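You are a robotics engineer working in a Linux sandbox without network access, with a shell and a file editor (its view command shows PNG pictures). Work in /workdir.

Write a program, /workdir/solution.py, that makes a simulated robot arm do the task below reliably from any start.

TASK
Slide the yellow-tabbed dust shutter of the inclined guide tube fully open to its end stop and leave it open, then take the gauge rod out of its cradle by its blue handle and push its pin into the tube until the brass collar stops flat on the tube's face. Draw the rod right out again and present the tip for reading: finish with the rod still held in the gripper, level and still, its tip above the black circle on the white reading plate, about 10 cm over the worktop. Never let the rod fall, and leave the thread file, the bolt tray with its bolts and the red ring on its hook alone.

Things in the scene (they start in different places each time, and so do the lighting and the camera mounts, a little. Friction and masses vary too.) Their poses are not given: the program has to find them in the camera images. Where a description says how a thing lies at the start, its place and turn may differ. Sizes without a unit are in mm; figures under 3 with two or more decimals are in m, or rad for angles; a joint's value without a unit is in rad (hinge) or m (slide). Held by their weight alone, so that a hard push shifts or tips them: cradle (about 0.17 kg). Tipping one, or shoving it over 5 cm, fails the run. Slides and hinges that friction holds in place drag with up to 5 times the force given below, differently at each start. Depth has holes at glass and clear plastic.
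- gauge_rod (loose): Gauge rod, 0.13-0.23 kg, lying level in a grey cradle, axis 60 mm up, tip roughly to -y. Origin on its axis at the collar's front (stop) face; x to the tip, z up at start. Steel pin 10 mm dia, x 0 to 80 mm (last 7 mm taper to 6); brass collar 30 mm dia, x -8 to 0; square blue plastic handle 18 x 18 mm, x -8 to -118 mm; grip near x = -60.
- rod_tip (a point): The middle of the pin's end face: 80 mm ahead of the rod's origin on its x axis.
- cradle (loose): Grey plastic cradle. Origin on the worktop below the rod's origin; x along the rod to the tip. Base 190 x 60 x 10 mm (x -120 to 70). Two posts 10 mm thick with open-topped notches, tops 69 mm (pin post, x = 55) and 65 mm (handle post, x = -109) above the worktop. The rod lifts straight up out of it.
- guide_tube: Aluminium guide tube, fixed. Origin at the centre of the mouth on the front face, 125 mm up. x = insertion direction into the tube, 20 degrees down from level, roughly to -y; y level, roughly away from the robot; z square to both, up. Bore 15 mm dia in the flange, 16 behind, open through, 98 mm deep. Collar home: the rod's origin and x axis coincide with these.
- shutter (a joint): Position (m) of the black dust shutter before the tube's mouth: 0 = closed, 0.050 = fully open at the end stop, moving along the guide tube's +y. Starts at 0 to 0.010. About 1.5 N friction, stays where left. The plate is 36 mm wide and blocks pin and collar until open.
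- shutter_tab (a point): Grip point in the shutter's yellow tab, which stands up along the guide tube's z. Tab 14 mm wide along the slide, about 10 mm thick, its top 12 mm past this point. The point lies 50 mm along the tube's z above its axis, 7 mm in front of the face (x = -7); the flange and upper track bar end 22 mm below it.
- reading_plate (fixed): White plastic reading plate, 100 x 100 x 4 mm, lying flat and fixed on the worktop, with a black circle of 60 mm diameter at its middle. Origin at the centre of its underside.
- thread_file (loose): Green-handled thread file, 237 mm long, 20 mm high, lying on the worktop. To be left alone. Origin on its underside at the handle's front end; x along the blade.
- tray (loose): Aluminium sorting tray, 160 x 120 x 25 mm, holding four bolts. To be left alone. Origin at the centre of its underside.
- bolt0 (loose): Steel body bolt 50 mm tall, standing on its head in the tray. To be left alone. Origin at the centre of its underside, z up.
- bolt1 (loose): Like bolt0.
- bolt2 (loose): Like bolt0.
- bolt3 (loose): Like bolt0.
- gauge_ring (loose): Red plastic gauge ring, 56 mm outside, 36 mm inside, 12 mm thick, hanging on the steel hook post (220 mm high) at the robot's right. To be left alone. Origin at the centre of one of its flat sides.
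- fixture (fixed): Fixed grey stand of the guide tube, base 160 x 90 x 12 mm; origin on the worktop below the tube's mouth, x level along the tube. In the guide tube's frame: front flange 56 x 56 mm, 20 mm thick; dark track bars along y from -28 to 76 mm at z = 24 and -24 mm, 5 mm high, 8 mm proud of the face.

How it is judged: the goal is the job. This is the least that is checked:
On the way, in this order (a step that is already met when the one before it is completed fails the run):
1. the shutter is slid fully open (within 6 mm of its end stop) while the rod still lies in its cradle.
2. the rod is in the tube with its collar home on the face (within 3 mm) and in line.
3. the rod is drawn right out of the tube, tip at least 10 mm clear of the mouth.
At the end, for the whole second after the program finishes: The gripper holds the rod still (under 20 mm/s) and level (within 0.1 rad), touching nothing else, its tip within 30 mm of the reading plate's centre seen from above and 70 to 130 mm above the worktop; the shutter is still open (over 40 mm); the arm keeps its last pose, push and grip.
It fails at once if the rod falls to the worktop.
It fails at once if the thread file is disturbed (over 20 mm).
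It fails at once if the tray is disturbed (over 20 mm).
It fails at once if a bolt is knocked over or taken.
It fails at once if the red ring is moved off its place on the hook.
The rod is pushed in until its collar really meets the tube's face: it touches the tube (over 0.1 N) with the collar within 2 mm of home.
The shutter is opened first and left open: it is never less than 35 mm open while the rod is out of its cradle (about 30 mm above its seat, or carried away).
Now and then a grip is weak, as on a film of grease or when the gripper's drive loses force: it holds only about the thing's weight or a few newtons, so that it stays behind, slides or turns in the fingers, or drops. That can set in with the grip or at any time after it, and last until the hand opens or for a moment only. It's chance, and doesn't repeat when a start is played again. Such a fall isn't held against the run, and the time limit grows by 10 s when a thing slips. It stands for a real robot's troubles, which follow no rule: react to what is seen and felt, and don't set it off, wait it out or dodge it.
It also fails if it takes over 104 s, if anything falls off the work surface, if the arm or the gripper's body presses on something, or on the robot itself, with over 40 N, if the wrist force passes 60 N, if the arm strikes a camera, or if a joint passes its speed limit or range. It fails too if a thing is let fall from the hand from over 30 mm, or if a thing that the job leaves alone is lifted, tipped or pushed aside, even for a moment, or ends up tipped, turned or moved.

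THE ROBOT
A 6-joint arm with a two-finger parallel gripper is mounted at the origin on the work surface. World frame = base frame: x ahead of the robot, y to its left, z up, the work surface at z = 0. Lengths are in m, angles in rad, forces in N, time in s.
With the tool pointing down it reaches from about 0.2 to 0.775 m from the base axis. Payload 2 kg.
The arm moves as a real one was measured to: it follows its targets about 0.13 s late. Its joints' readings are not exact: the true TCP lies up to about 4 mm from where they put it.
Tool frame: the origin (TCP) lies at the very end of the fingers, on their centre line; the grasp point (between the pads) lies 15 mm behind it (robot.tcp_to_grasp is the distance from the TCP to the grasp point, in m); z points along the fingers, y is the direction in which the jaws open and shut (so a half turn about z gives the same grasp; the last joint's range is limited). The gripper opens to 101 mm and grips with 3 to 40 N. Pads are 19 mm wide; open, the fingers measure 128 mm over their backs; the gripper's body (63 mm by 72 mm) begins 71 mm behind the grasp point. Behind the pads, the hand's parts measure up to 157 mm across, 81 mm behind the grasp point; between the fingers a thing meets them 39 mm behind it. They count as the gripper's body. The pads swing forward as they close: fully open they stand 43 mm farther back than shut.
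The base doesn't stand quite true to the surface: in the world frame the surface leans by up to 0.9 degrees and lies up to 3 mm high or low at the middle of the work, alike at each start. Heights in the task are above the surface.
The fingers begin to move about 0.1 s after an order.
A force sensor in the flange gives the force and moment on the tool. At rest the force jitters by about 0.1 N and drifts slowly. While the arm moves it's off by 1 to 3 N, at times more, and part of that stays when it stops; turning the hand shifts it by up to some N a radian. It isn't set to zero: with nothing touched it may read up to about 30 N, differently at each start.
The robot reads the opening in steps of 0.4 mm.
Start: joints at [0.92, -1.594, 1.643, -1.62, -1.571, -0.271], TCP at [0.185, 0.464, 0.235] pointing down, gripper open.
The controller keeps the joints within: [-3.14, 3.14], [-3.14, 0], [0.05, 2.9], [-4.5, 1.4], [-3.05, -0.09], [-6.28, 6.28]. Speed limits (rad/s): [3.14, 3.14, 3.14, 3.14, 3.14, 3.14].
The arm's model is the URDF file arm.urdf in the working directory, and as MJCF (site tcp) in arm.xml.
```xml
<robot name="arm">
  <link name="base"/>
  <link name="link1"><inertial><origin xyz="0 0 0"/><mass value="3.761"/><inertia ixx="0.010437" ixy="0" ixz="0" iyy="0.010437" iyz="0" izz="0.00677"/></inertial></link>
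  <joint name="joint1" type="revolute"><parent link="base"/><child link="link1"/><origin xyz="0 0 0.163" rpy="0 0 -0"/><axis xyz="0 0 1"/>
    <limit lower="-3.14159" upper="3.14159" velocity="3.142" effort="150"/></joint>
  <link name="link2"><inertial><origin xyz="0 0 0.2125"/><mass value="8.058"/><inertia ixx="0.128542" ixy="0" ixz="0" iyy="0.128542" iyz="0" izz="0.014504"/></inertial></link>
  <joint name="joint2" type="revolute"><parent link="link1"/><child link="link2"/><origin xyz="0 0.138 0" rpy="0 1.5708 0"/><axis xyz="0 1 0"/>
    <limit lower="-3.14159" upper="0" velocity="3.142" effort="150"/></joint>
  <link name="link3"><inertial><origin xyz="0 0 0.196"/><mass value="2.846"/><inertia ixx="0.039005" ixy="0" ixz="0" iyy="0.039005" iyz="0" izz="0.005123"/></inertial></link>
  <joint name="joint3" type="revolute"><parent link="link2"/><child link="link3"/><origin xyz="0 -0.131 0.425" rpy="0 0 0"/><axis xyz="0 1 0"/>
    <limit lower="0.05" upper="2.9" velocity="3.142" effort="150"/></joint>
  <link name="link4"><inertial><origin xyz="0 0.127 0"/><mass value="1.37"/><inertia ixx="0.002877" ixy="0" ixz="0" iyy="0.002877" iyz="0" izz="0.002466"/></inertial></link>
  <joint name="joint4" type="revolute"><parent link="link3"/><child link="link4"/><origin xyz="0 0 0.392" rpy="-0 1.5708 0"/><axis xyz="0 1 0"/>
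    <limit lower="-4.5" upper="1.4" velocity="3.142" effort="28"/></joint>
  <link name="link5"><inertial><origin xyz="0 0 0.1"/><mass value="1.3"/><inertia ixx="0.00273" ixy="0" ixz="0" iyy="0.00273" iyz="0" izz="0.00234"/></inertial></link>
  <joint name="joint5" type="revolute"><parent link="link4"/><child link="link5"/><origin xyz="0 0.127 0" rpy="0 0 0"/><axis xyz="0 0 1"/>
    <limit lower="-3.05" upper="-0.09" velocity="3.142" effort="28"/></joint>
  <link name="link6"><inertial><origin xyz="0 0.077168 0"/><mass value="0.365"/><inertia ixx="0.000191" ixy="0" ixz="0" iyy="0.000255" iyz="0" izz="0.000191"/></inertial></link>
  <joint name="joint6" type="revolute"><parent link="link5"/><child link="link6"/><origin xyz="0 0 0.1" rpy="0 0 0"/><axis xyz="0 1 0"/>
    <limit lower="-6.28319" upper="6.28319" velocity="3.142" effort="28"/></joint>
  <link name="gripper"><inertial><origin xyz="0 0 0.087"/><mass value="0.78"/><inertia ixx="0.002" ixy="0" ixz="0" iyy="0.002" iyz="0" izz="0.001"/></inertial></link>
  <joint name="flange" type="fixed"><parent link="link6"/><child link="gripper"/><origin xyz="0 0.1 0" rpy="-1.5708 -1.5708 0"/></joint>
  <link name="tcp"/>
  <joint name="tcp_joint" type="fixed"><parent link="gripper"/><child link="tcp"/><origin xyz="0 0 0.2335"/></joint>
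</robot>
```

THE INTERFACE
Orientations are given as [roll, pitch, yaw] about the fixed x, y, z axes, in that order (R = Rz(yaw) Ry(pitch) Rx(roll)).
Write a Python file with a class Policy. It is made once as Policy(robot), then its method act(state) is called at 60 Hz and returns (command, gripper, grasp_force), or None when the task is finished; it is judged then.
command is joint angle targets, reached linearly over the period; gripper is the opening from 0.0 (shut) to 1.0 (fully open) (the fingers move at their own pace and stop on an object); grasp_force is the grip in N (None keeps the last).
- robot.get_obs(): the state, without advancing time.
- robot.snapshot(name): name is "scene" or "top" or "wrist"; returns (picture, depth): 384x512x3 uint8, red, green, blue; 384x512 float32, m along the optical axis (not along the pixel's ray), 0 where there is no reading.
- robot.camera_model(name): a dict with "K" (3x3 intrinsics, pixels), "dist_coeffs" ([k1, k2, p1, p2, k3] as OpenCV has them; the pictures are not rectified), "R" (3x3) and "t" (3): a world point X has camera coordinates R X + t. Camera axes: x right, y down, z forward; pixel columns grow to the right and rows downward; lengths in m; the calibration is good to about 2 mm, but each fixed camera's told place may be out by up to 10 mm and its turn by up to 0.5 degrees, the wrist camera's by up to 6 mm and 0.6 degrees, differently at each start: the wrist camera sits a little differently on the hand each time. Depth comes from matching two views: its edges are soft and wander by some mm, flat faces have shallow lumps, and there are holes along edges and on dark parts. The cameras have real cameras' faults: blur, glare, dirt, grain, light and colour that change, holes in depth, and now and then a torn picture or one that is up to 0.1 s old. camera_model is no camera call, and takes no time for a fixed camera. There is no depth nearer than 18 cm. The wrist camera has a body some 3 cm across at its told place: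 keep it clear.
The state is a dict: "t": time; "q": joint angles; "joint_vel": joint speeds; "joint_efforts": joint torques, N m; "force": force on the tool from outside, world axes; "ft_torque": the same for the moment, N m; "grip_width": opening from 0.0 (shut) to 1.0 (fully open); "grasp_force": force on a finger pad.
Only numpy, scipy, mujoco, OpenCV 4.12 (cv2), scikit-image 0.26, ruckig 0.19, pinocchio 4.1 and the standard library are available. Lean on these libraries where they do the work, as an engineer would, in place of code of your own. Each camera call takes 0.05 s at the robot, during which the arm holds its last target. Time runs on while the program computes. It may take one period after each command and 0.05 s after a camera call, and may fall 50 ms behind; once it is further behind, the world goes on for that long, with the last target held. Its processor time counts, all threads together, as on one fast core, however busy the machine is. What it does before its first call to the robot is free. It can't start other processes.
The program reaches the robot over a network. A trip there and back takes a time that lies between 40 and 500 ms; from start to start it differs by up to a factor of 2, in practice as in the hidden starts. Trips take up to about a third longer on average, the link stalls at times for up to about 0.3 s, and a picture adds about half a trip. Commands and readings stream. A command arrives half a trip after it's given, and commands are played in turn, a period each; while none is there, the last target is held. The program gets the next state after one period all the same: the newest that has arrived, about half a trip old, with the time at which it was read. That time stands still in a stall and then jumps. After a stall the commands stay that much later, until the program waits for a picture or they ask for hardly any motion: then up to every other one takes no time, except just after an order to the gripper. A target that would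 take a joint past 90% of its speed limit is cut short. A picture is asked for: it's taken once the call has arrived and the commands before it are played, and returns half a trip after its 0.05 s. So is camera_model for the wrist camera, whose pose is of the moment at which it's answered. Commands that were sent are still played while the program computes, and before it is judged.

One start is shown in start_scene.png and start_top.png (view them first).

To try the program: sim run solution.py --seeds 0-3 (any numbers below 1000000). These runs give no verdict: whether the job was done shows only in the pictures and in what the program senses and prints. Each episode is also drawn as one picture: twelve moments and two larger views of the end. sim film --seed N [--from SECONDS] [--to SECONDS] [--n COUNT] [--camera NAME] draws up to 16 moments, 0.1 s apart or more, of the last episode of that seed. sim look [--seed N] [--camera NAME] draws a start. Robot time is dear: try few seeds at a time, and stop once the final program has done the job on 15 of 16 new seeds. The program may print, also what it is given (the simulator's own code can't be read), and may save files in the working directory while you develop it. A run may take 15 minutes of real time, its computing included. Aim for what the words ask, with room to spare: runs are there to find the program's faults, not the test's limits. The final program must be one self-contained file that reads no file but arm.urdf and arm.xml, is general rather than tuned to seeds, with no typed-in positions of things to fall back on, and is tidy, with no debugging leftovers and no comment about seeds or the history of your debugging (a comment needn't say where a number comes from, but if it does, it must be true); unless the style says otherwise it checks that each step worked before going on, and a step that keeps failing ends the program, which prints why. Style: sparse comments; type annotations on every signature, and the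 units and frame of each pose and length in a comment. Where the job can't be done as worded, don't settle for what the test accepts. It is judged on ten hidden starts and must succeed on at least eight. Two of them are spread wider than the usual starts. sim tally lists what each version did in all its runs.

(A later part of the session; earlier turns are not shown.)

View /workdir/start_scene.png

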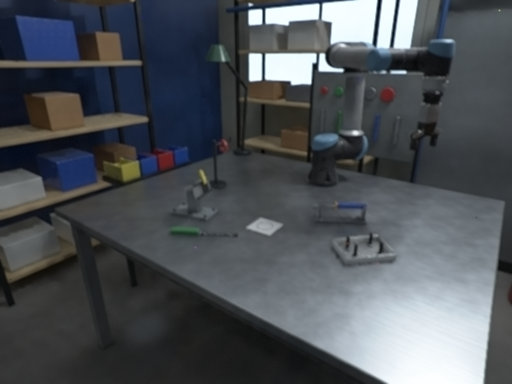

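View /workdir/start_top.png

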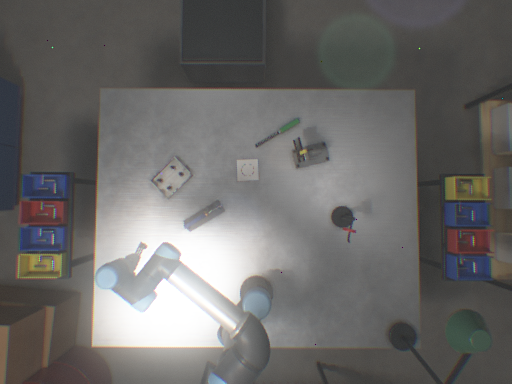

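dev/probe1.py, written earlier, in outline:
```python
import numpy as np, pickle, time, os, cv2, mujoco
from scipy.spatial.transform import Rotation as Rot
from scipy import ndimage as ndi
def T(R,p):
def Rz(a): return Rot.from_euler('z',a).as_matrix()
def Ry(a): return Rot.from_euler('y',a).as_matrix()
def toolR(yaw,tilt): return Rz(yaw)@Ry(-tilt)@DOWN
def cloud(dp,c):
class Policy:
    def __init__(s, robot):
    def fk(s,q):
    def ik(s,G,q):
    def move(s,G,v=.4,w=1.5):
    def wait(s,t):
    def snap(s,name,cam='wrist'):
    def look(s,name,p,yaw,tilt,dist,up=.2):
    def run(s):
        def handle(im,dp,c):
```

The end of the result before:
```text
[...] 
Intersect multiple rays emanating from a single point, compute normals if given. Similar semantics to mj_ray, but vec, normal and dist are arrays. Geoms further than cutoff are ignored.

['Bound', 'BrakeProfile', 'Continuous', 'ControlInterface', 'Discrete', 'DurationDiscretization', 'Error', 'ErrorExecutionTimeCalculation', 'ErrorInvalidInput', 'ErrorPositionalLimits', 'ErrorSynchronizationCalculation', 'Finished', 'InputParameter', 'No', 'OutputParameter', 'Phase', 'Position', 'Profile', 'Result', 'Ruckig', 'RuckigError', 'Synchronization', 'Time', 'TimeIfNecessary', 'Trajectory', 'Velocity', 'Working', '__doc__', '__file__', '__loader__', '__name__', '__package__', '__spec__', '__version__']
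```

```bash
cd /workdir; cat > dev/per.py <<'E'
from __future__ import annotations

from collections.abc import Callable, Generator, Iterator
from dataclasses import dataclass, field, replace
from pathlib import Path
from typing import Any, NamedTuple

import cv2
import mujoco
import numpy as np
from scipy.optimize import least_squares
from scipy.spatial.transform import Rotation

Array = np.ndarray
MM = 1e-3

def pose(xyz=(0,0,0), rotvec=(0,0,0)):
    out=np.eye(4); out[:3,:3]=cv2.Rodrigues(np.asarray(rotvec,float))[0]; out[:3,3]=xyz; return out
def nudge(x): return pose(x[:3],x[3:6])
def apply(T,p): return np.asarray(p)@T[:3,:3].T+T[:3,3]
inv=np.linalg.inv
TUBE_IN_FIXTURE=pose((0,0,.125),(0,np.radians(20),0))

class View:
    def __init__(self,rgb,depth,model,base,mount):
        self.K=model['K']
        maps=cv2.initUndistortRectifyMap(self.K,model['dist_coeffs'],None,self.K,depth.shape[::-1],cv2.CV_32FC1)
        rgb=cv2.remap(rgb,*maps,cv2.INTER_LINEAR,borderMode=cv2.BORDER_REPLICATE).astype(np.float32)
        self.rgb=rgb
        depth=cv2.remap(depth,*maps,cv2.INTER_NEAREST)
        self.base=base;self.mount=mount
        v,u=np.indices(depth.shape)
        self.points=self.rays(np.stack([u,v],-1))*depth[...,None]
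        self.valid=depth>0
        filled=np.where(self.valid,depth,9).astype('f4')
        k=np.ones((3,3),np.uint8)
        self.solid=self.valid&(cv2.dilate(depth,k)-cv2.erode(filled,k)<.03*depth)
        r,g,b=np.moveaxis(rgb*(rgb[::4,::4].mean()/np.median(rgb[::4,::4].reshape(-1,3),0).clip(1)).astype('f4'),-1,0) if 0 else np.moveaxis(rgb,-1,0)
        sub=rgb[::4,::4].reshape(-1,3)+1; sub=sub[sub.max(1)<250]
        cast=np.median(sub/sub.mean(1,keepdims=True),0).astype('f4')
        r,g,b=np.moveaxis(rgb/cast,-1,0)
        grey=(r+g+b)/3
        self.tints={'blue':(b-np.maximum(r,g))/(grey+15),'yellow':((r+g)/2-b)/(grey+15),'dark':-grey/np.median(grey)}
    @property
    def camera(self): return self.base@self.mount
    def rays(self,uv):
        xy=(uv-self.K[:2,2])/self.K[0,0]*[1,self.K[0,0]/self.K[1,1]]
        return np.concatenate([xy,np.ones_like(xy[...,:1])],-1)
    def pixels(self,p):
        return p[...,:2]/p[...,2:]*np.diag(self.K)[:2]+self.K[:2,2]

class Part(NamedTuple):
    x:tuple; y:tuple; z:tuple; round:bool=False; tint:str=''; slides:bool=False; solid:bool=True

class Shape:
    def __init__(self,parts,ground=None):
        self.parts=parts
        spec=mujoco.MjSpec(); self.corners=[]
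        for p in parts:
            lo,hi=np.array([p.x,p.y,p.z]).T*MM;c=(lo+hi)/2;h=(hi-lo)/2
            if p.round:
                spec.worldbody.add_geom(type=mujoco.mjtGeom.mjGEOM_CYLINDER,size=[h[1],h[0],0],pos=c,quat=[1,0,1,0])
                a=np.linspace(0,2*np.pi,24,endpoint=False)
                self.corners.append(c+h*[(s,np.cos(t),np.sin(t)) for s in(-1,1) for t in a])
            else:
                spec.worldbody.add_geom(type=mujoco.mjtGeom.mjGEOM_BOX,size=h,pos=c)
                self.corners.append(c+h*(2*np.array(list(np.ndindex(2,2,2)))-1))
        self.model=spec.compile();self.data=mujoco.MjData(self.model);mujoco.mj_forward(self.model,self.data)
        self.slides=np.array([p.slides for p in parts])
        self.solid=np.array([p.solid for p in parts])
        self.ground=ground
    def cast(self,eye,dirs,slide):
        self.data.geom_xpos[:]=self.model.geom_pos+np.outer(self.slides,[0,slide,0])
        n=len(dirs);ids=np.zeros(n,np.int32);dist=np.zeros(n);nor=np.zeros(3*n)
        if n: 
            for i in ():pass
            mujoco.mj_multiRay(self.model,self.data,eye,np.ascontiguousarray(dirs).ravel(),None,True,-1,ids,dist,nor,n,10.)
        return ids,dist,nor.reshape(-1,3)

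TUBE=Shape([
 Part((0,20),(-28,28),(-28,28)),
 Part((0,3),(28,76),(-26.5,26.5)),
 Part((-8,0),(-28,76),(21.5,26.5),tint='dark'),
 Part((-8,0),(-28,76),(-26.5,-21.5),tint='dark'),
 Part((-5,-1),(-18,18),(-21.5,21.5),tint='dark',slides=True),
 Part((-12,-2),(-7,7),(38,62),tint='yellow',slides=True),
 Part((-12,-8),(-7,7),(12,38),tint='yellow',slides=True),
 Part((20,98),(-13,13),(-13,13),round=True),
],ground=TUBE_IN_FIXTURE)
ROD=Shape([
 Part((-118,-8),(-9,9),(-9,9),tint='blue'),
 Part((-8,0),(-15,15),(-15,15),round=True,tint='yellow'),
 Part((0,75),(-5,5),(-5,5),round=True),
])

class Matches(NamedTuple):
    seen:Array; hit:Array; normal:Array; hit_slides:Array; hit_w:Array
    rim:Array; rim_slides:Array; edge:Array; across:Array; rim_w:Array; ids:Array; rim_ids:Array

def match(shape,view,T,slide,gate,reach):
    """T: camera from object"""
    back=inv(T);eye=back[:3,3].copy();shift=np.array([0,slide,0])
    corners=[c+shift*s for c,s in zip(shape.corners,shape.slides)]
    uv=view.pixels(apply(T,np.vstack(corners)))
    u0,v0=np.maximum(uv.min(0),0).astype(int);u1,v1=np.maximum(uv.max(0),0).astype(int)+1
    box=np.s_[v0:v1,u0:u1]
    seen=view.points[box][view.solid[box]]
    p=apply(back,seen);allc=np.vstack(corners)
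    keep=np.all((p>allc.min(0)-gate)&(p<allc.max(0)+gate),1);seen=seen[keep];p=p[keep]
    step=len(p)//1200+1;seen=seen[::step];p=p[::step]
    dirs=p-eye;dirs/=np.linalg.norm(dirs,axis=1,keepdims=True)
    ids,dist,nor=shape.cast(eye,dirs,slide)
    hit=eye+dirs*dist[:,None]
    ok=(ids>=0)&shape.solid[ids]&(np.linalg.norm(hit-p,axis=1)<gate)&((nor*dirs).sum(1)<-.3)
    seen,hit,nor,ids=seen[ok],hit[ok],nor[ok],ids[ok];hs=shape.slides[ids]
    hit=hit-np.outer(hs,shift);hw=np.full(len(hit),np.sqrt(40/max(len(hit),200))/(.7*MM))
    if shape.ground is not None:
        G=shape.ground
        g=view.points[::9,::9][view.solid[::9,::9]];p=apply(G@back,g)
        ok=(abs(p[:,2])<gate)&(np.linalg.norm(p[:,:2],axis=1)<.3)&(np.linalg.norm(p[:,:2]-[.04,0],axis=1)>.1);g=g[ok];n=len(g)
        seen=np.vstack([seen,g]);hit=np.vstack([hit,np.tile(inv(G)[:3,3],(n,1))]);nor=np.vstack([nor,np.tile(G[2,:3],(n,1))])
        hs=np.r_[hs,np.zeros(n,bool)];hw=np.r_[hw,np.full(n,np.sqrt(40/max(n,200))/(1.2*MM))];ids=np.r_[ids,np.full(n,-1)]
    rims=[]
    steps=np.arange(-reach,reach+.01,.5)
    for i,part in enumerate(shape.parts):
        if not part.tint: continue
        c=corners[i];uv=view.pixels(apply(T,c));hull=cv2.convexHull(uv.astype('f4'),returnPoints=False).ravel()
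        P=[];N=[]
        for a,b in zip(hull,np.roll(hull,-1)):
            d=uv[b]-uv[a];L=np.linalg.norm(d);n=int(min(np.ceil(L/2.5),16))
            if L<.3: continue
            P.append(c[a]+np.outer((np.arange(n)+.5)/n,c[b]-c[a]));N.append(np.tile([d[1]/L,-d[0]/L],(n,1)))
        P=np.vstack(P);N=np.vstack(N);px=view.pixels(apply(T,P))
        inner=shape.cast(eye,view.rays(px-1.*N)@back[:3,:3].T,slide)[0]
        outer=shape.cast(eye,view.rays(px+3*N)@back[:3,:3].T,slide)[0]
        same=np.array([q.tint==part.tint for q in shape.parts]+[False])
        ok=(inner==i)&~same[outer]&(px>3).all(1)&(px<[508,205]).all(1)
        P,N,px=P[ok],N[ok],px[ok]
        if not len(P):continue
        grid=(px[:,None]+steps[:,None]*N[:,None]).astype('f4')
        sample=lambda o:cv2.remap(view.tints[part.tint],grid+np.float32(o*N[:,None]),None,cv2.INTER_LINEAR,borderMode=cv2.BORDER_REPLICATE)
        drop=sample(-1)-sample(1)
        k=drop.argmax(1);top=drop.max(1)
        w=np.maximum(drop-.5*top[:,None],0)*(abs(steps-steps[k][:,None])<2.1)
        off=(w*steps).sum(1)/(w.sum(1)+1e-9)
        ok=(top>.08)&(k>0)&(k<len(steps)-1)
        rims.append(np.c_[P-shift*part.slides,np.full(len(P),part.slides),px+off[:,None]*N,N,np.full(len(P),i)][ok])
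    r=np.vstack(rims+[np.zeros((0,9))])
    return Matches(seen,hit,nor,hs,hw,r[:,:3],r[:,3],r[:,4:6],r[:,6:8],np.full(len(r),.5/.6),ids,r[:,8])

def errors(m,view,T,slide,scale=1):
    shift=np.array([0,slide,0])
    d=((apply(inv(T),m.seen*scale)-m.hit-np.outer(m.hit_slides,shift))*m.normal).sum(1)
    e=((view.pixels(apply(T,m.rim+np.outer(m.rim_slides,shift)))-m.edge)*m.across).sum(1)
    return d,e

def solve(res,sigma,x0,tol):
    x=x0.copy()
    for _ in range(2):
        r,u=res(x*sigma);w=1/np.sqrt(1+(u/tol)**2)
        x=least_squares(lambda y:np.r_[res(y*sigma)[0]*w,y],x,method='lm',max_nfev=2*(len(x)+1),diff_step=None).x
    return x

def fit(shape,view,W,slide,sigma,sched=((10,8),(8,6),(5,4),(4,3),(4,3))):
    T0=inv(view.camera)@W;x=np.zeros(7);sigma=np.array(sigma)
    for gate,reach in sched:
        y=x*sigma
        m=match(shape,view,T0@nudge(y),slide+y[6],gate*MM,reach)
        def res(y):
            d,e=errors(m,view,T0@nudge(y),slide+y[6]);return np.r_[d*m.hit_w,e*m.rim_w],np.r_[d/MM,e/.7]
        x=solve(res,sigma,x,gate/4)
    y=x*sigma
    return W@nudge(y),slide+y[6],m

def height_map(view,cell,lo,n):
    p=apply(view.camera,view.points[view.solid]);return p

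def find_fixture(view,centre,span,cell):
    p=apply(view.camera,view.points[view.valid])
    p=p[(abs(p[:,:2]-centre)<span).all(1)]
    n=int(2*span/cell)+1;ij=((p[:,:2]-centre+span)/cell).astype(int)
    H=np.full((n,n),-1.,'f4');np.maximum.at(H,(ij[:,0],ij[:,1]),p[:,2])
    tall=np.where((H>.08)&(H<.21),1,np.where(H<-.5,-.2,-1)).astype('f4')
    k=int(.12/cell);g=np.stack(np.mgrid[-k:k+1,-k:k+1],-1)*cell
    best=(-9,)
    for yaw in np.radians(np.arange(-150,-29,4)):
        x,y=np.moveaxis(g@pose(rotvec=(0,0,yaw))[:2,:2],-1,0)
        foot=((abs(x)<.017)&(y>-.028)&(y<.076))|((x>0)&(x<.028)&(abs(y)<.028))|((x>0)&(x<.095)&(abs(y)<.014))
        foot=foot.astype('f4');r=2*int(.016/cell)+1;rim=cv2.dilate(foot,np.ones((r,r)))-foot
        s=cv2.filter2D(tall,-1,foot/foot.sum()-rim/rim.sum(),borderType=cv2.BORDER_CONSTANT)
        i=np.unravel_index(s.argmax(),s.shape)
        if s[i]>best[0]:best=(s[i],(np.array(i)+.5)*cell+centre-span,yaw)
    return pose((*best[1],0),(0,0,best[2]))@TUBE_IN_FIXTURE,best[0]
E
cat > dev/t1.py <<'E'
import sys,pickle,time;sys.path.insert(0,'dev')
from per import *;import probe1
np.set_printoptions(precision=2,suppress=True,linewidth=150)
P=probe1.Policy(None)
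def mk(v):
    im,dp,c,q=v[:4];cam=inv(probe1.T(c['R'],c['t']));b=P.fk(q);return View(im,dp,c,b,inv(b)@cam)
def show(W): return np.r_[W[:3,3]*1e3,Rotation.from_matrix(W[:3,:3]).as_euler('xyz',True)]
def overlay(view,m,T,s,size=170,z=3):
    px=view.pixels(apply(T,m.rim+np.outer(m.rim_slides,[0,s,0])));c=(px.mean(0)-size/2).clip(0,[512-size,384-size]).astype(int)
    im=cv2.resize(view.rgb[c[1]:c[1]+size,c[0]:c[0]+size,::-1].astype('u1'),None,fx=z,fy=z,interpolation=cv2.INTER_CUBIC)
    for a,b in zip(px,m.edge):
        cv2.circle(im,tuple(((b-c+.5)*z).astype(int)),1,(0,255,0),-1);cv2.circle(im,tuple(((a-c+.5)*z).astype(int)),1,(0,0,255),-1)
    return im
if __name__=='__main__':
  rows=[];figs=[]
  for f in ['90','211']:
    V,_=pickle.load(open(f'data/p1_{f}.pkl','rb'))
    t=time.time();W0,sc=find_fixture(mk(V['top']),np.array([.55,0]),.45,.005);print('top',show(W0),sc,time.time()-t)
    row=[];fits=[]
    for k in ['f0','f1','f2','f3','f4','f5']:
        t=time.time();v=mk(V[k]);t1=time.time();W,sc=find_fixture(v,W0[:2,3],.16,.002);t2=time.time()
        W2,s,m=fit(TUBE,v,W,.005,[.01]*3+[.03,.03,.1,.005]);T=inv(v.camera)@W2;d,e=errors(m,v,T,s)
        print(k,show(W)[[0,1,5]],round(sc,2),show(W2),round(s*1e3,1),len(d),len(e),np.array([t1-t,t2-t1,time.time()-t2]))
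        print('    ',np.array([np.median(d[m.ids==i])*1e3 if (m.ids==i).any() else 0 for i in range(-1,8)]),np.array([np.median(e[m.rim_ids==i]) if (m.rim_ids==i).any() else 0 for i in range(2,7)]))
        row.append(overlay(v,m,T,s));fits.append((v,m,W2,s))
    rows+= [np.hstack(row[:3]),np.hstack(row[3:])]
    sig=np.array([.01]*3+[.03]*3+[.005]+[.003]*3+[.006]*3+[.01])
    def res(y):
        R=[];U=[]
        for v,m,_,_ in fits:
            d,e=errors(m,v,inv(v.camera@nudge(y[7:13]))@W2@nudge(y),s+y[6],1+y[13]);R+=[d*m.hit_w,e*m.rim_w];U+=[d/MM,e/.7]
        return np.concatenate(R),np.concatenate(U)
    x=np.zeros(14)
    for tol in(10,3,1):x=solve(res,sig,x,tol)
    y=x*sig;W2=W2@nudge(y);print(show(W2),y[6:]*1e3)
    pts=[]
    for v,m,_,_ in fits:
        v.mount=v.mount@nudge(y[7:13]);v.points*=1+y[13];W3,s3,m=fit(TUBE,v,W2,s+y[6],[.01]*3+[.03,.03,.1,.005]);print(show(inv(W2)@W3),s3*1e3)
        p=apply(inv(W3)@v.camera,v.points[v.solid])*1e3;pts.append(p[(abs(p)<130).all(1)])
    p=np.vstack(pts);s=(s+y[6])*1e3
    ims=[]
    for sel,a,b in[(abs(p[:,1]-s)<5,0,2),(abs(p[:,1]-50)<15,0,2),(abs(p[:,0]-50)<15,1,2),(abs(p[:,2])<10,0,1)]:
        im=np.full((840,500,3),255,'u1');q=p[sel]
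        for g in range(-80,81,10):cv2.line(im,(250+g*6,0),(250+g*6,840),(200,200,255*(g==0)or 200) if g else (0,0,255));cv2.line(im,(0,500-g*6),(500,500-g*6),(200,200,200) if g else (0,0,255))
        u=(250+q[:,a]*6).astype(int);w=(500-q[:,b]*6).astype(int);ok=(u>=0)&(u<500)&(w>=0)&(w<840);im[w[ok],u[ok]]=0;ims.append(im)
    figs.append(np.hstack(ims))
  cv2.imwrite('data/a.png',np.vstack(rows));cv2.imwrite('data/b.png',np.vstack(figs))
E
OMP_NUM_THREADS=1 python dev/t1.py
```

```text
top [ 467.5  -82.5  125.    -0.    20.  -102. ] 1.3353508 0.08817410469055176
f0 [ 464.5  -89.5 -102. ] 1.16 [ 464.3   -87.83  125.84    0.26   20.52 -103.64] 8.1 1692 124 [0.01 0.08 0.06]
     [-0.1   0.13 -1.29 -0.44 -0.14  1.05 -0.02 -2.02  0.79] [ 0.13  0.31  0.04  0.2  -1.26]
f1 [ 462.5  -85.5 -102. ] 1.04 [ 463.51  -85.45  125.71   -0.08   20.52 -104.51] 8.8 1765 159 [0.03 0.14 0.08]
     [ 0.22 -0.09 -1.04  0.02  0.51  1.31 -0.03 -1.98 -0.01] [ 0.14  0.18  0.07  0.4  -0.67]
f2 [ 462.5  -85.5 -102. ] 1.25 [ 459.77  -84.3   125.57    0.41   21.28 -102.99] 8.6 1831 120 [0.02 0.08 0.08]
     [-0.26 -0.1  -1.38 -0.31  0.11  0.81 -0.33  0.17  0.49] [ 0.42  0.31 -1.3   0.26  0.04]
f3 [ 462.5  -79.5 -102. ] 1.06 [ 462.76  -80.    125.24    1.22   20.92 -102.85] 7.9 1721 86 [0.02 0.08 0.07]
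     [-0.03 -0.09 -3.3  -0.21 -0.26  0.   -0.77  0.    0.3 ] [ 0.25  0.19  0.    0.83 -0.14]
f4 [ 460.5  -75.5 -106. ] 1.1 [ 461.7   -79.14  122.46    0.72   21.15 -103.11] 8.4 2225 153 [0.02 0.08 0.08]
     [ 0.04 -0.09 -1.29 -0.03  0.12  1.04 -0.23  0.38  0.67] [ 0.19  0.21 -0.27 -0.18 -1.19]
f5 [ 460.5  -77.5 -102. ] 1.22 [ 460.02  -79.36  119.93    0.31   21.   -103.67] 8.5 2189 173 [0.02 0.08 0.08]
     [ 0.3  -0.03 -1.3   0.06  0.4   0.95  0.05 -0.33  0.95] [ 0.23  0.27  0.15  0.84 -0.57]
[ 462.83  -83.93  121.11    0.66   20.8  -103.83] [-0.65 -3.19 -3.54  0.87  3.69  3.77 12.95  3.99]
[-0.38  0.41  0.6   0.15  0.02 -0.27] 8.175989553661632
[ 0.02 -0.83 -0.29  0.14  0.2  -0.63] 8.799014720566953
[-1.22  0.59  0.33  0.    0.07  0.33] 8.478532538322721
[-0.55  1.09  0.3   0.05 -0.26  0.18] 7.765548561070287
[ 0.25 -0.29 -0.36 -0.09  0.01 -0.04] 8.411494985238571
[ 0.93 -1.12 -0.76  0.02  0.05 -0.51] 8.522706762174693
top [ 482.5 -207.5  125.    -0.    20.  -102. ] 1.2948437 0.0831000804901123
f0 [ 477.5 -210.5 -102. ] 1.17 [ 476.85 -209.48  121.3     1.17   20.79 -101.26] 5.9 1689 116 [0.01 0.08 0.08]
     [-0.14  0.18 -1.24 -0.23 -0.08  1.46  0.08  0.35  0.37] [ 0.01 -0.   -0.24  0.09 -0.66]
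f1 [ 475.5 -206.5 -102. ] 1.03 [ 475.11 -208.24  122.59    0.87   20.8  -101.7 ] 6.2 1831 155 [0.01 0.08 0.06]
     [ 0.11  0.02 -1.23  0.07  0.27  1.29 -0.04 -0.    0.  ] [ 0.13  0.22 -0.16 -0.05 -0.77]
f2 [ 471.5 -206.5 -102. ] 1.27 [ 468.83 -206.63  121.47    0.82   20.43 -100.58] 6.0 1942 109 [0.01 0.08 0.07]
     [-0.3   0.01 -0.35 -0.01 -0.    0.41 -0.36 -0.04  0.4 ] [ 0.18  0.13  0.03  0.76 -0.02]
f3 [ 469.5 -198.5  -98. ] 1.11 [ 471.31 -199.18  121.24    0.5    20.58 -101.09] 5.9 1899 84 [0.01 0.07 0.06]
     [-0.17 -0.14 -3.65 -0.27  0.07  0.   -0.3   0.    0.34] [ 0.1   0.24  0.    0.76 -0.14]
f4 [ 469.5 -198.5 -102. ] 1.08 [ 470.58 -199.3   118.57    0.25   20.87 -101.6 ] 6.0 2180 153 [0.01 0.08 0.07]
     [-0.14 -0.19 -1.24 -0.02  0.32  1.07  0.25  0.6   0.47] [-0.06 -0.02 -0.29 -0.27 -0.89]
f5 [ 469.5 -198.5 -102. ] 1.19 [ 469.63 -200.45  116.09    0.12   20.78 -102.19] 6.1 2121 167 [0.01 0.07 0.07]
     [ 0.05 -0.09 -1.4   0.24  0.33  1.01 -0.38  0.12  1.23] [ 0.15  0.26 -0.27  0.24 -0.61]
[ 473.33 -204.37  119.72    0.77   20.74 -101.54] [-0.74 -0.87 -4.45 -1.29  1.73 -6.76  2.85  1.3 ]
[-0.31  0.4   0.38  0.14  0.08 -0.15] 5.885805448729649
[-0.05 -0.87 -0.21  0.16  0.17 -0.58] 6.224947814505581
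[-0.92  0.42  0.32 -0.13 -0.    0.62] 5.957127500223659
[-0.46  0.78  0.21 -0.01 -0.23  0.2 ] 5.8424375587821835
[ 0.2  -0.41 -0.33 -0.05  0.08 -0.09] 6.04214607200044
[ 0.78 -1.15 -0.64  0.    0.05 -0.45] 6.148027481771782
```

View /workdir/data/a.png

View /workdir/data/b.png

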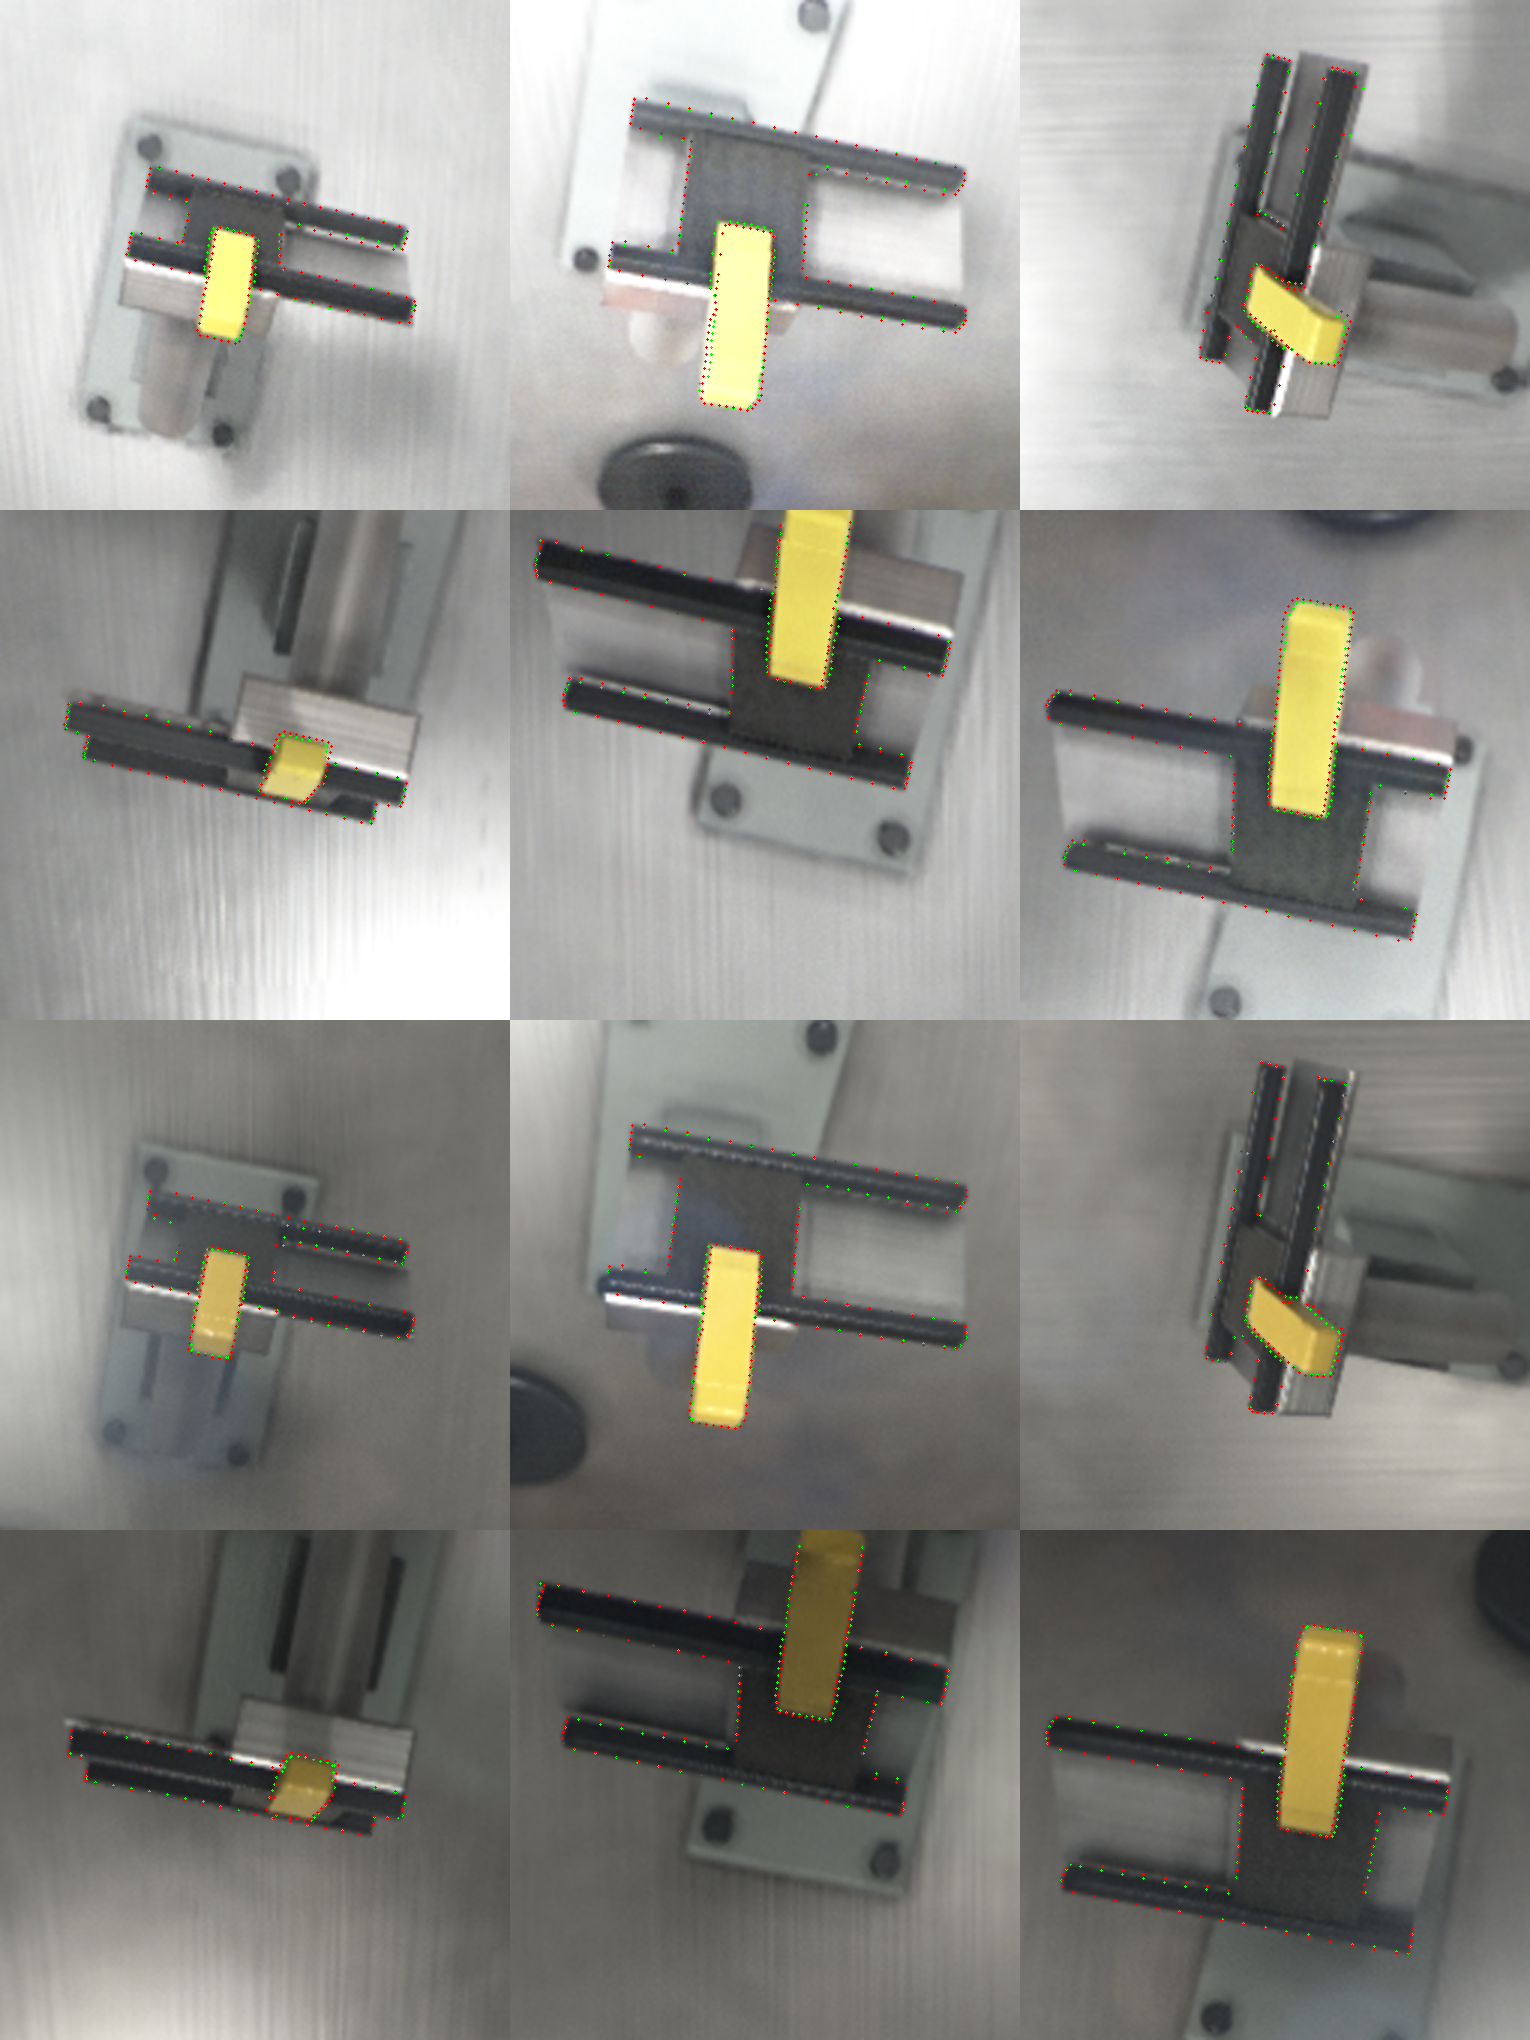

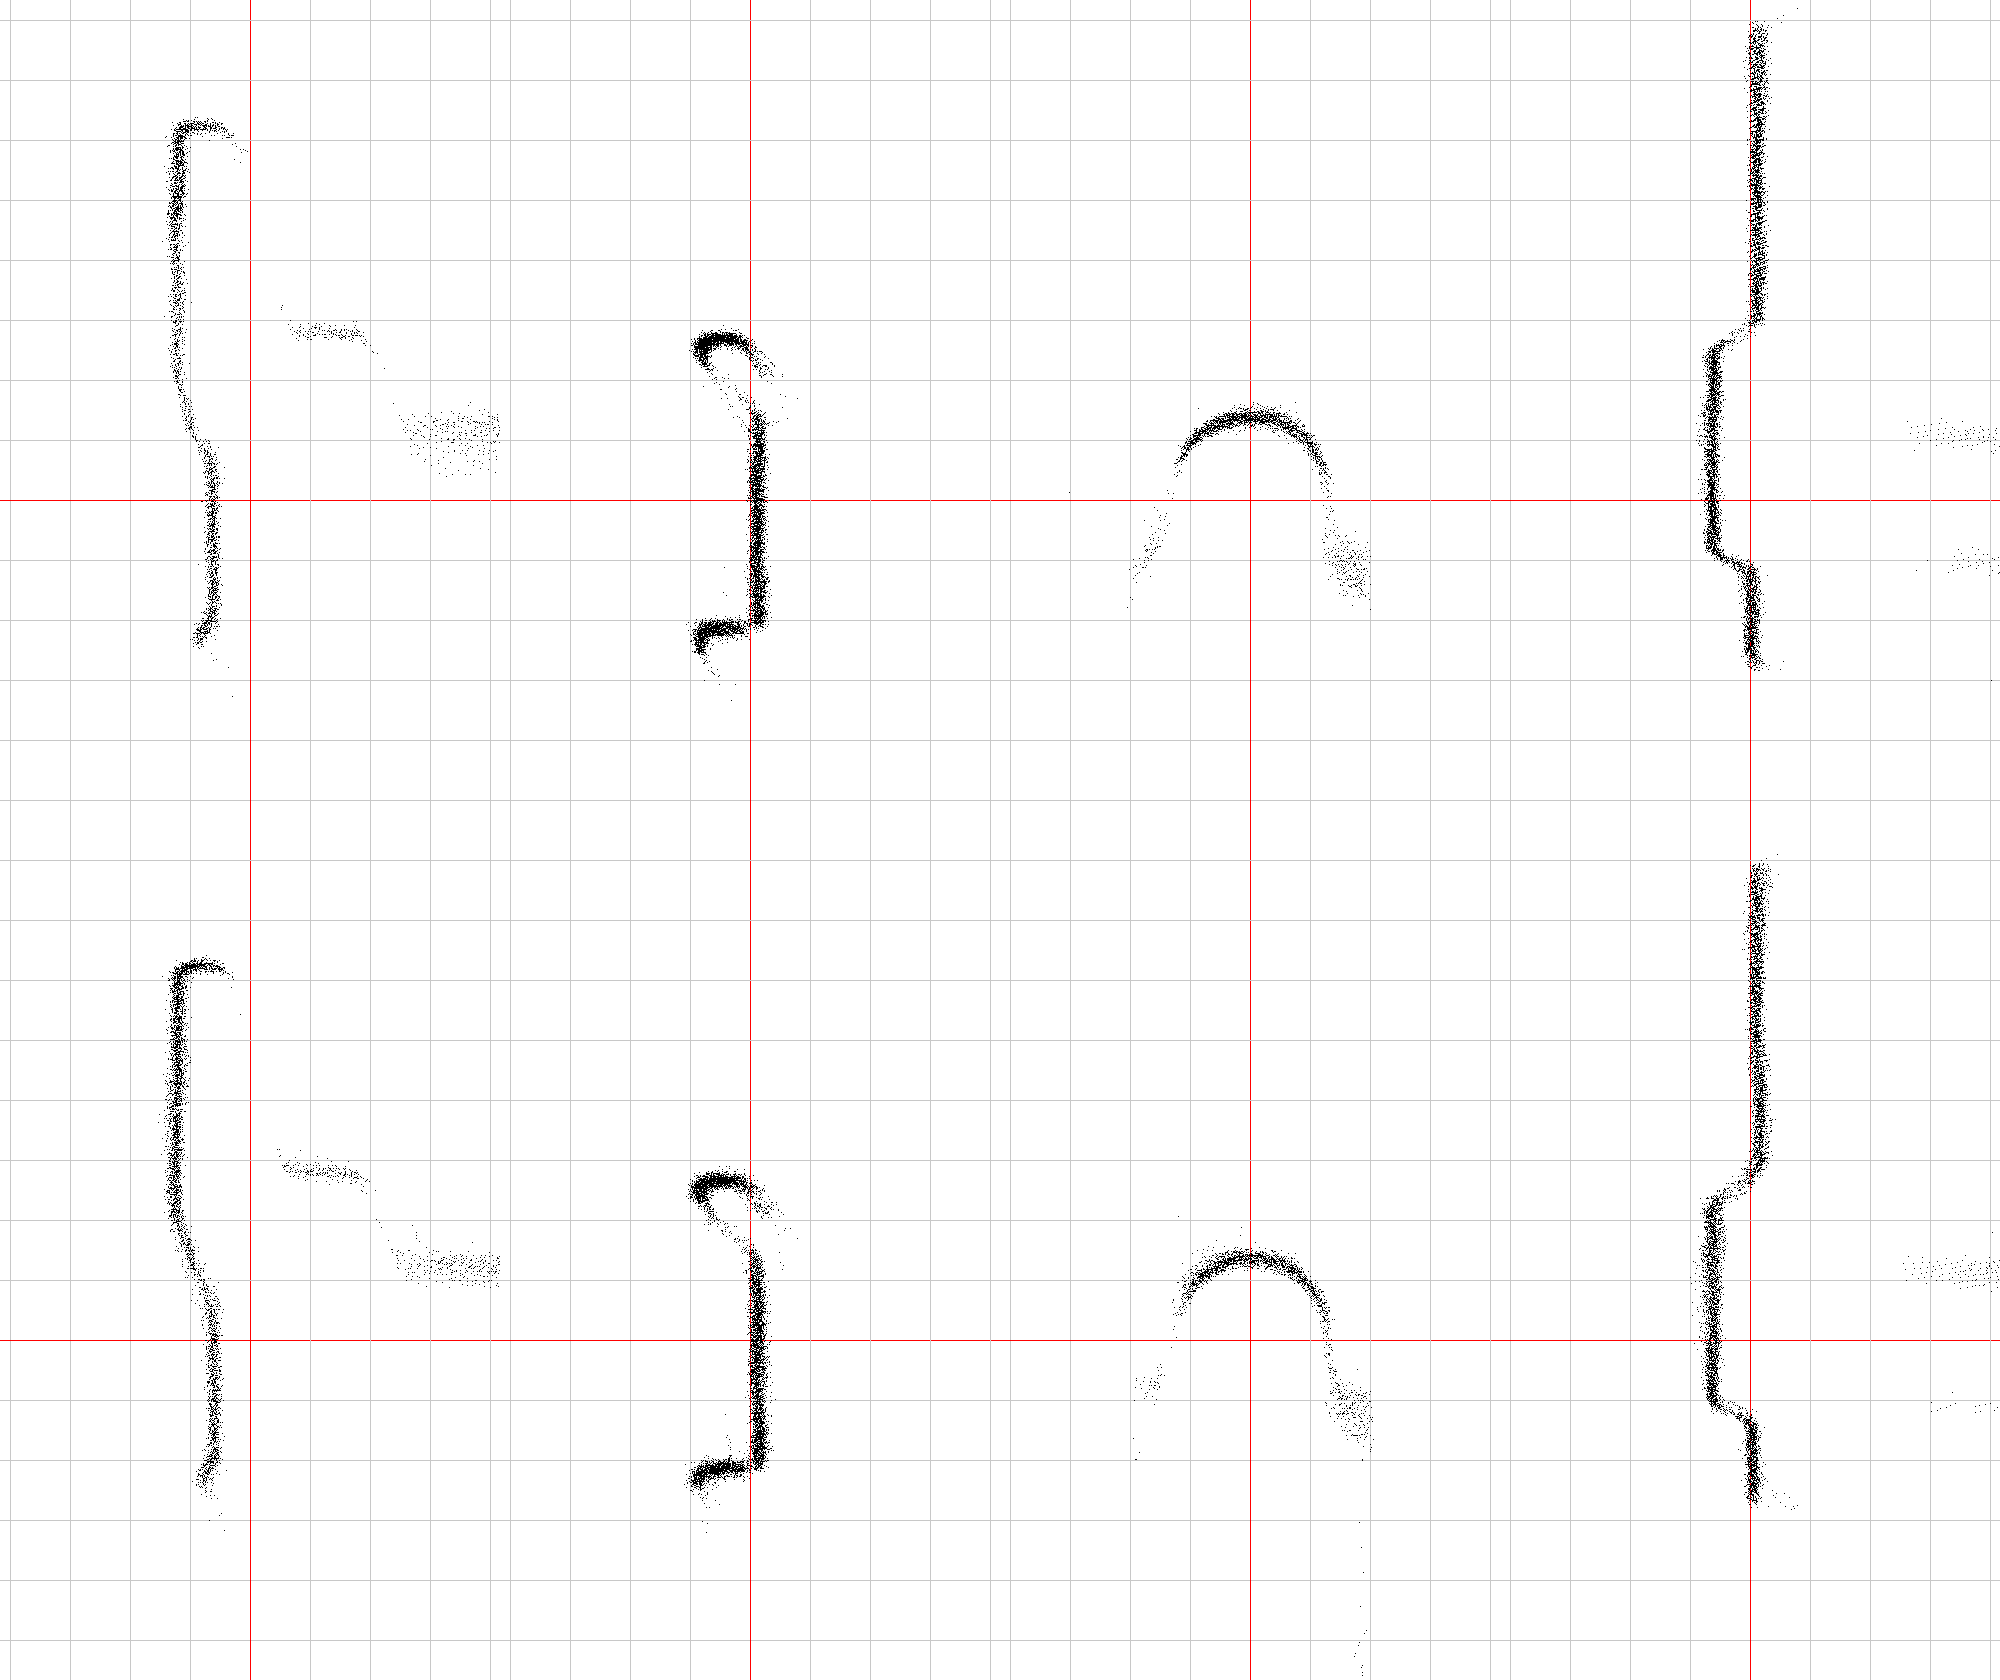

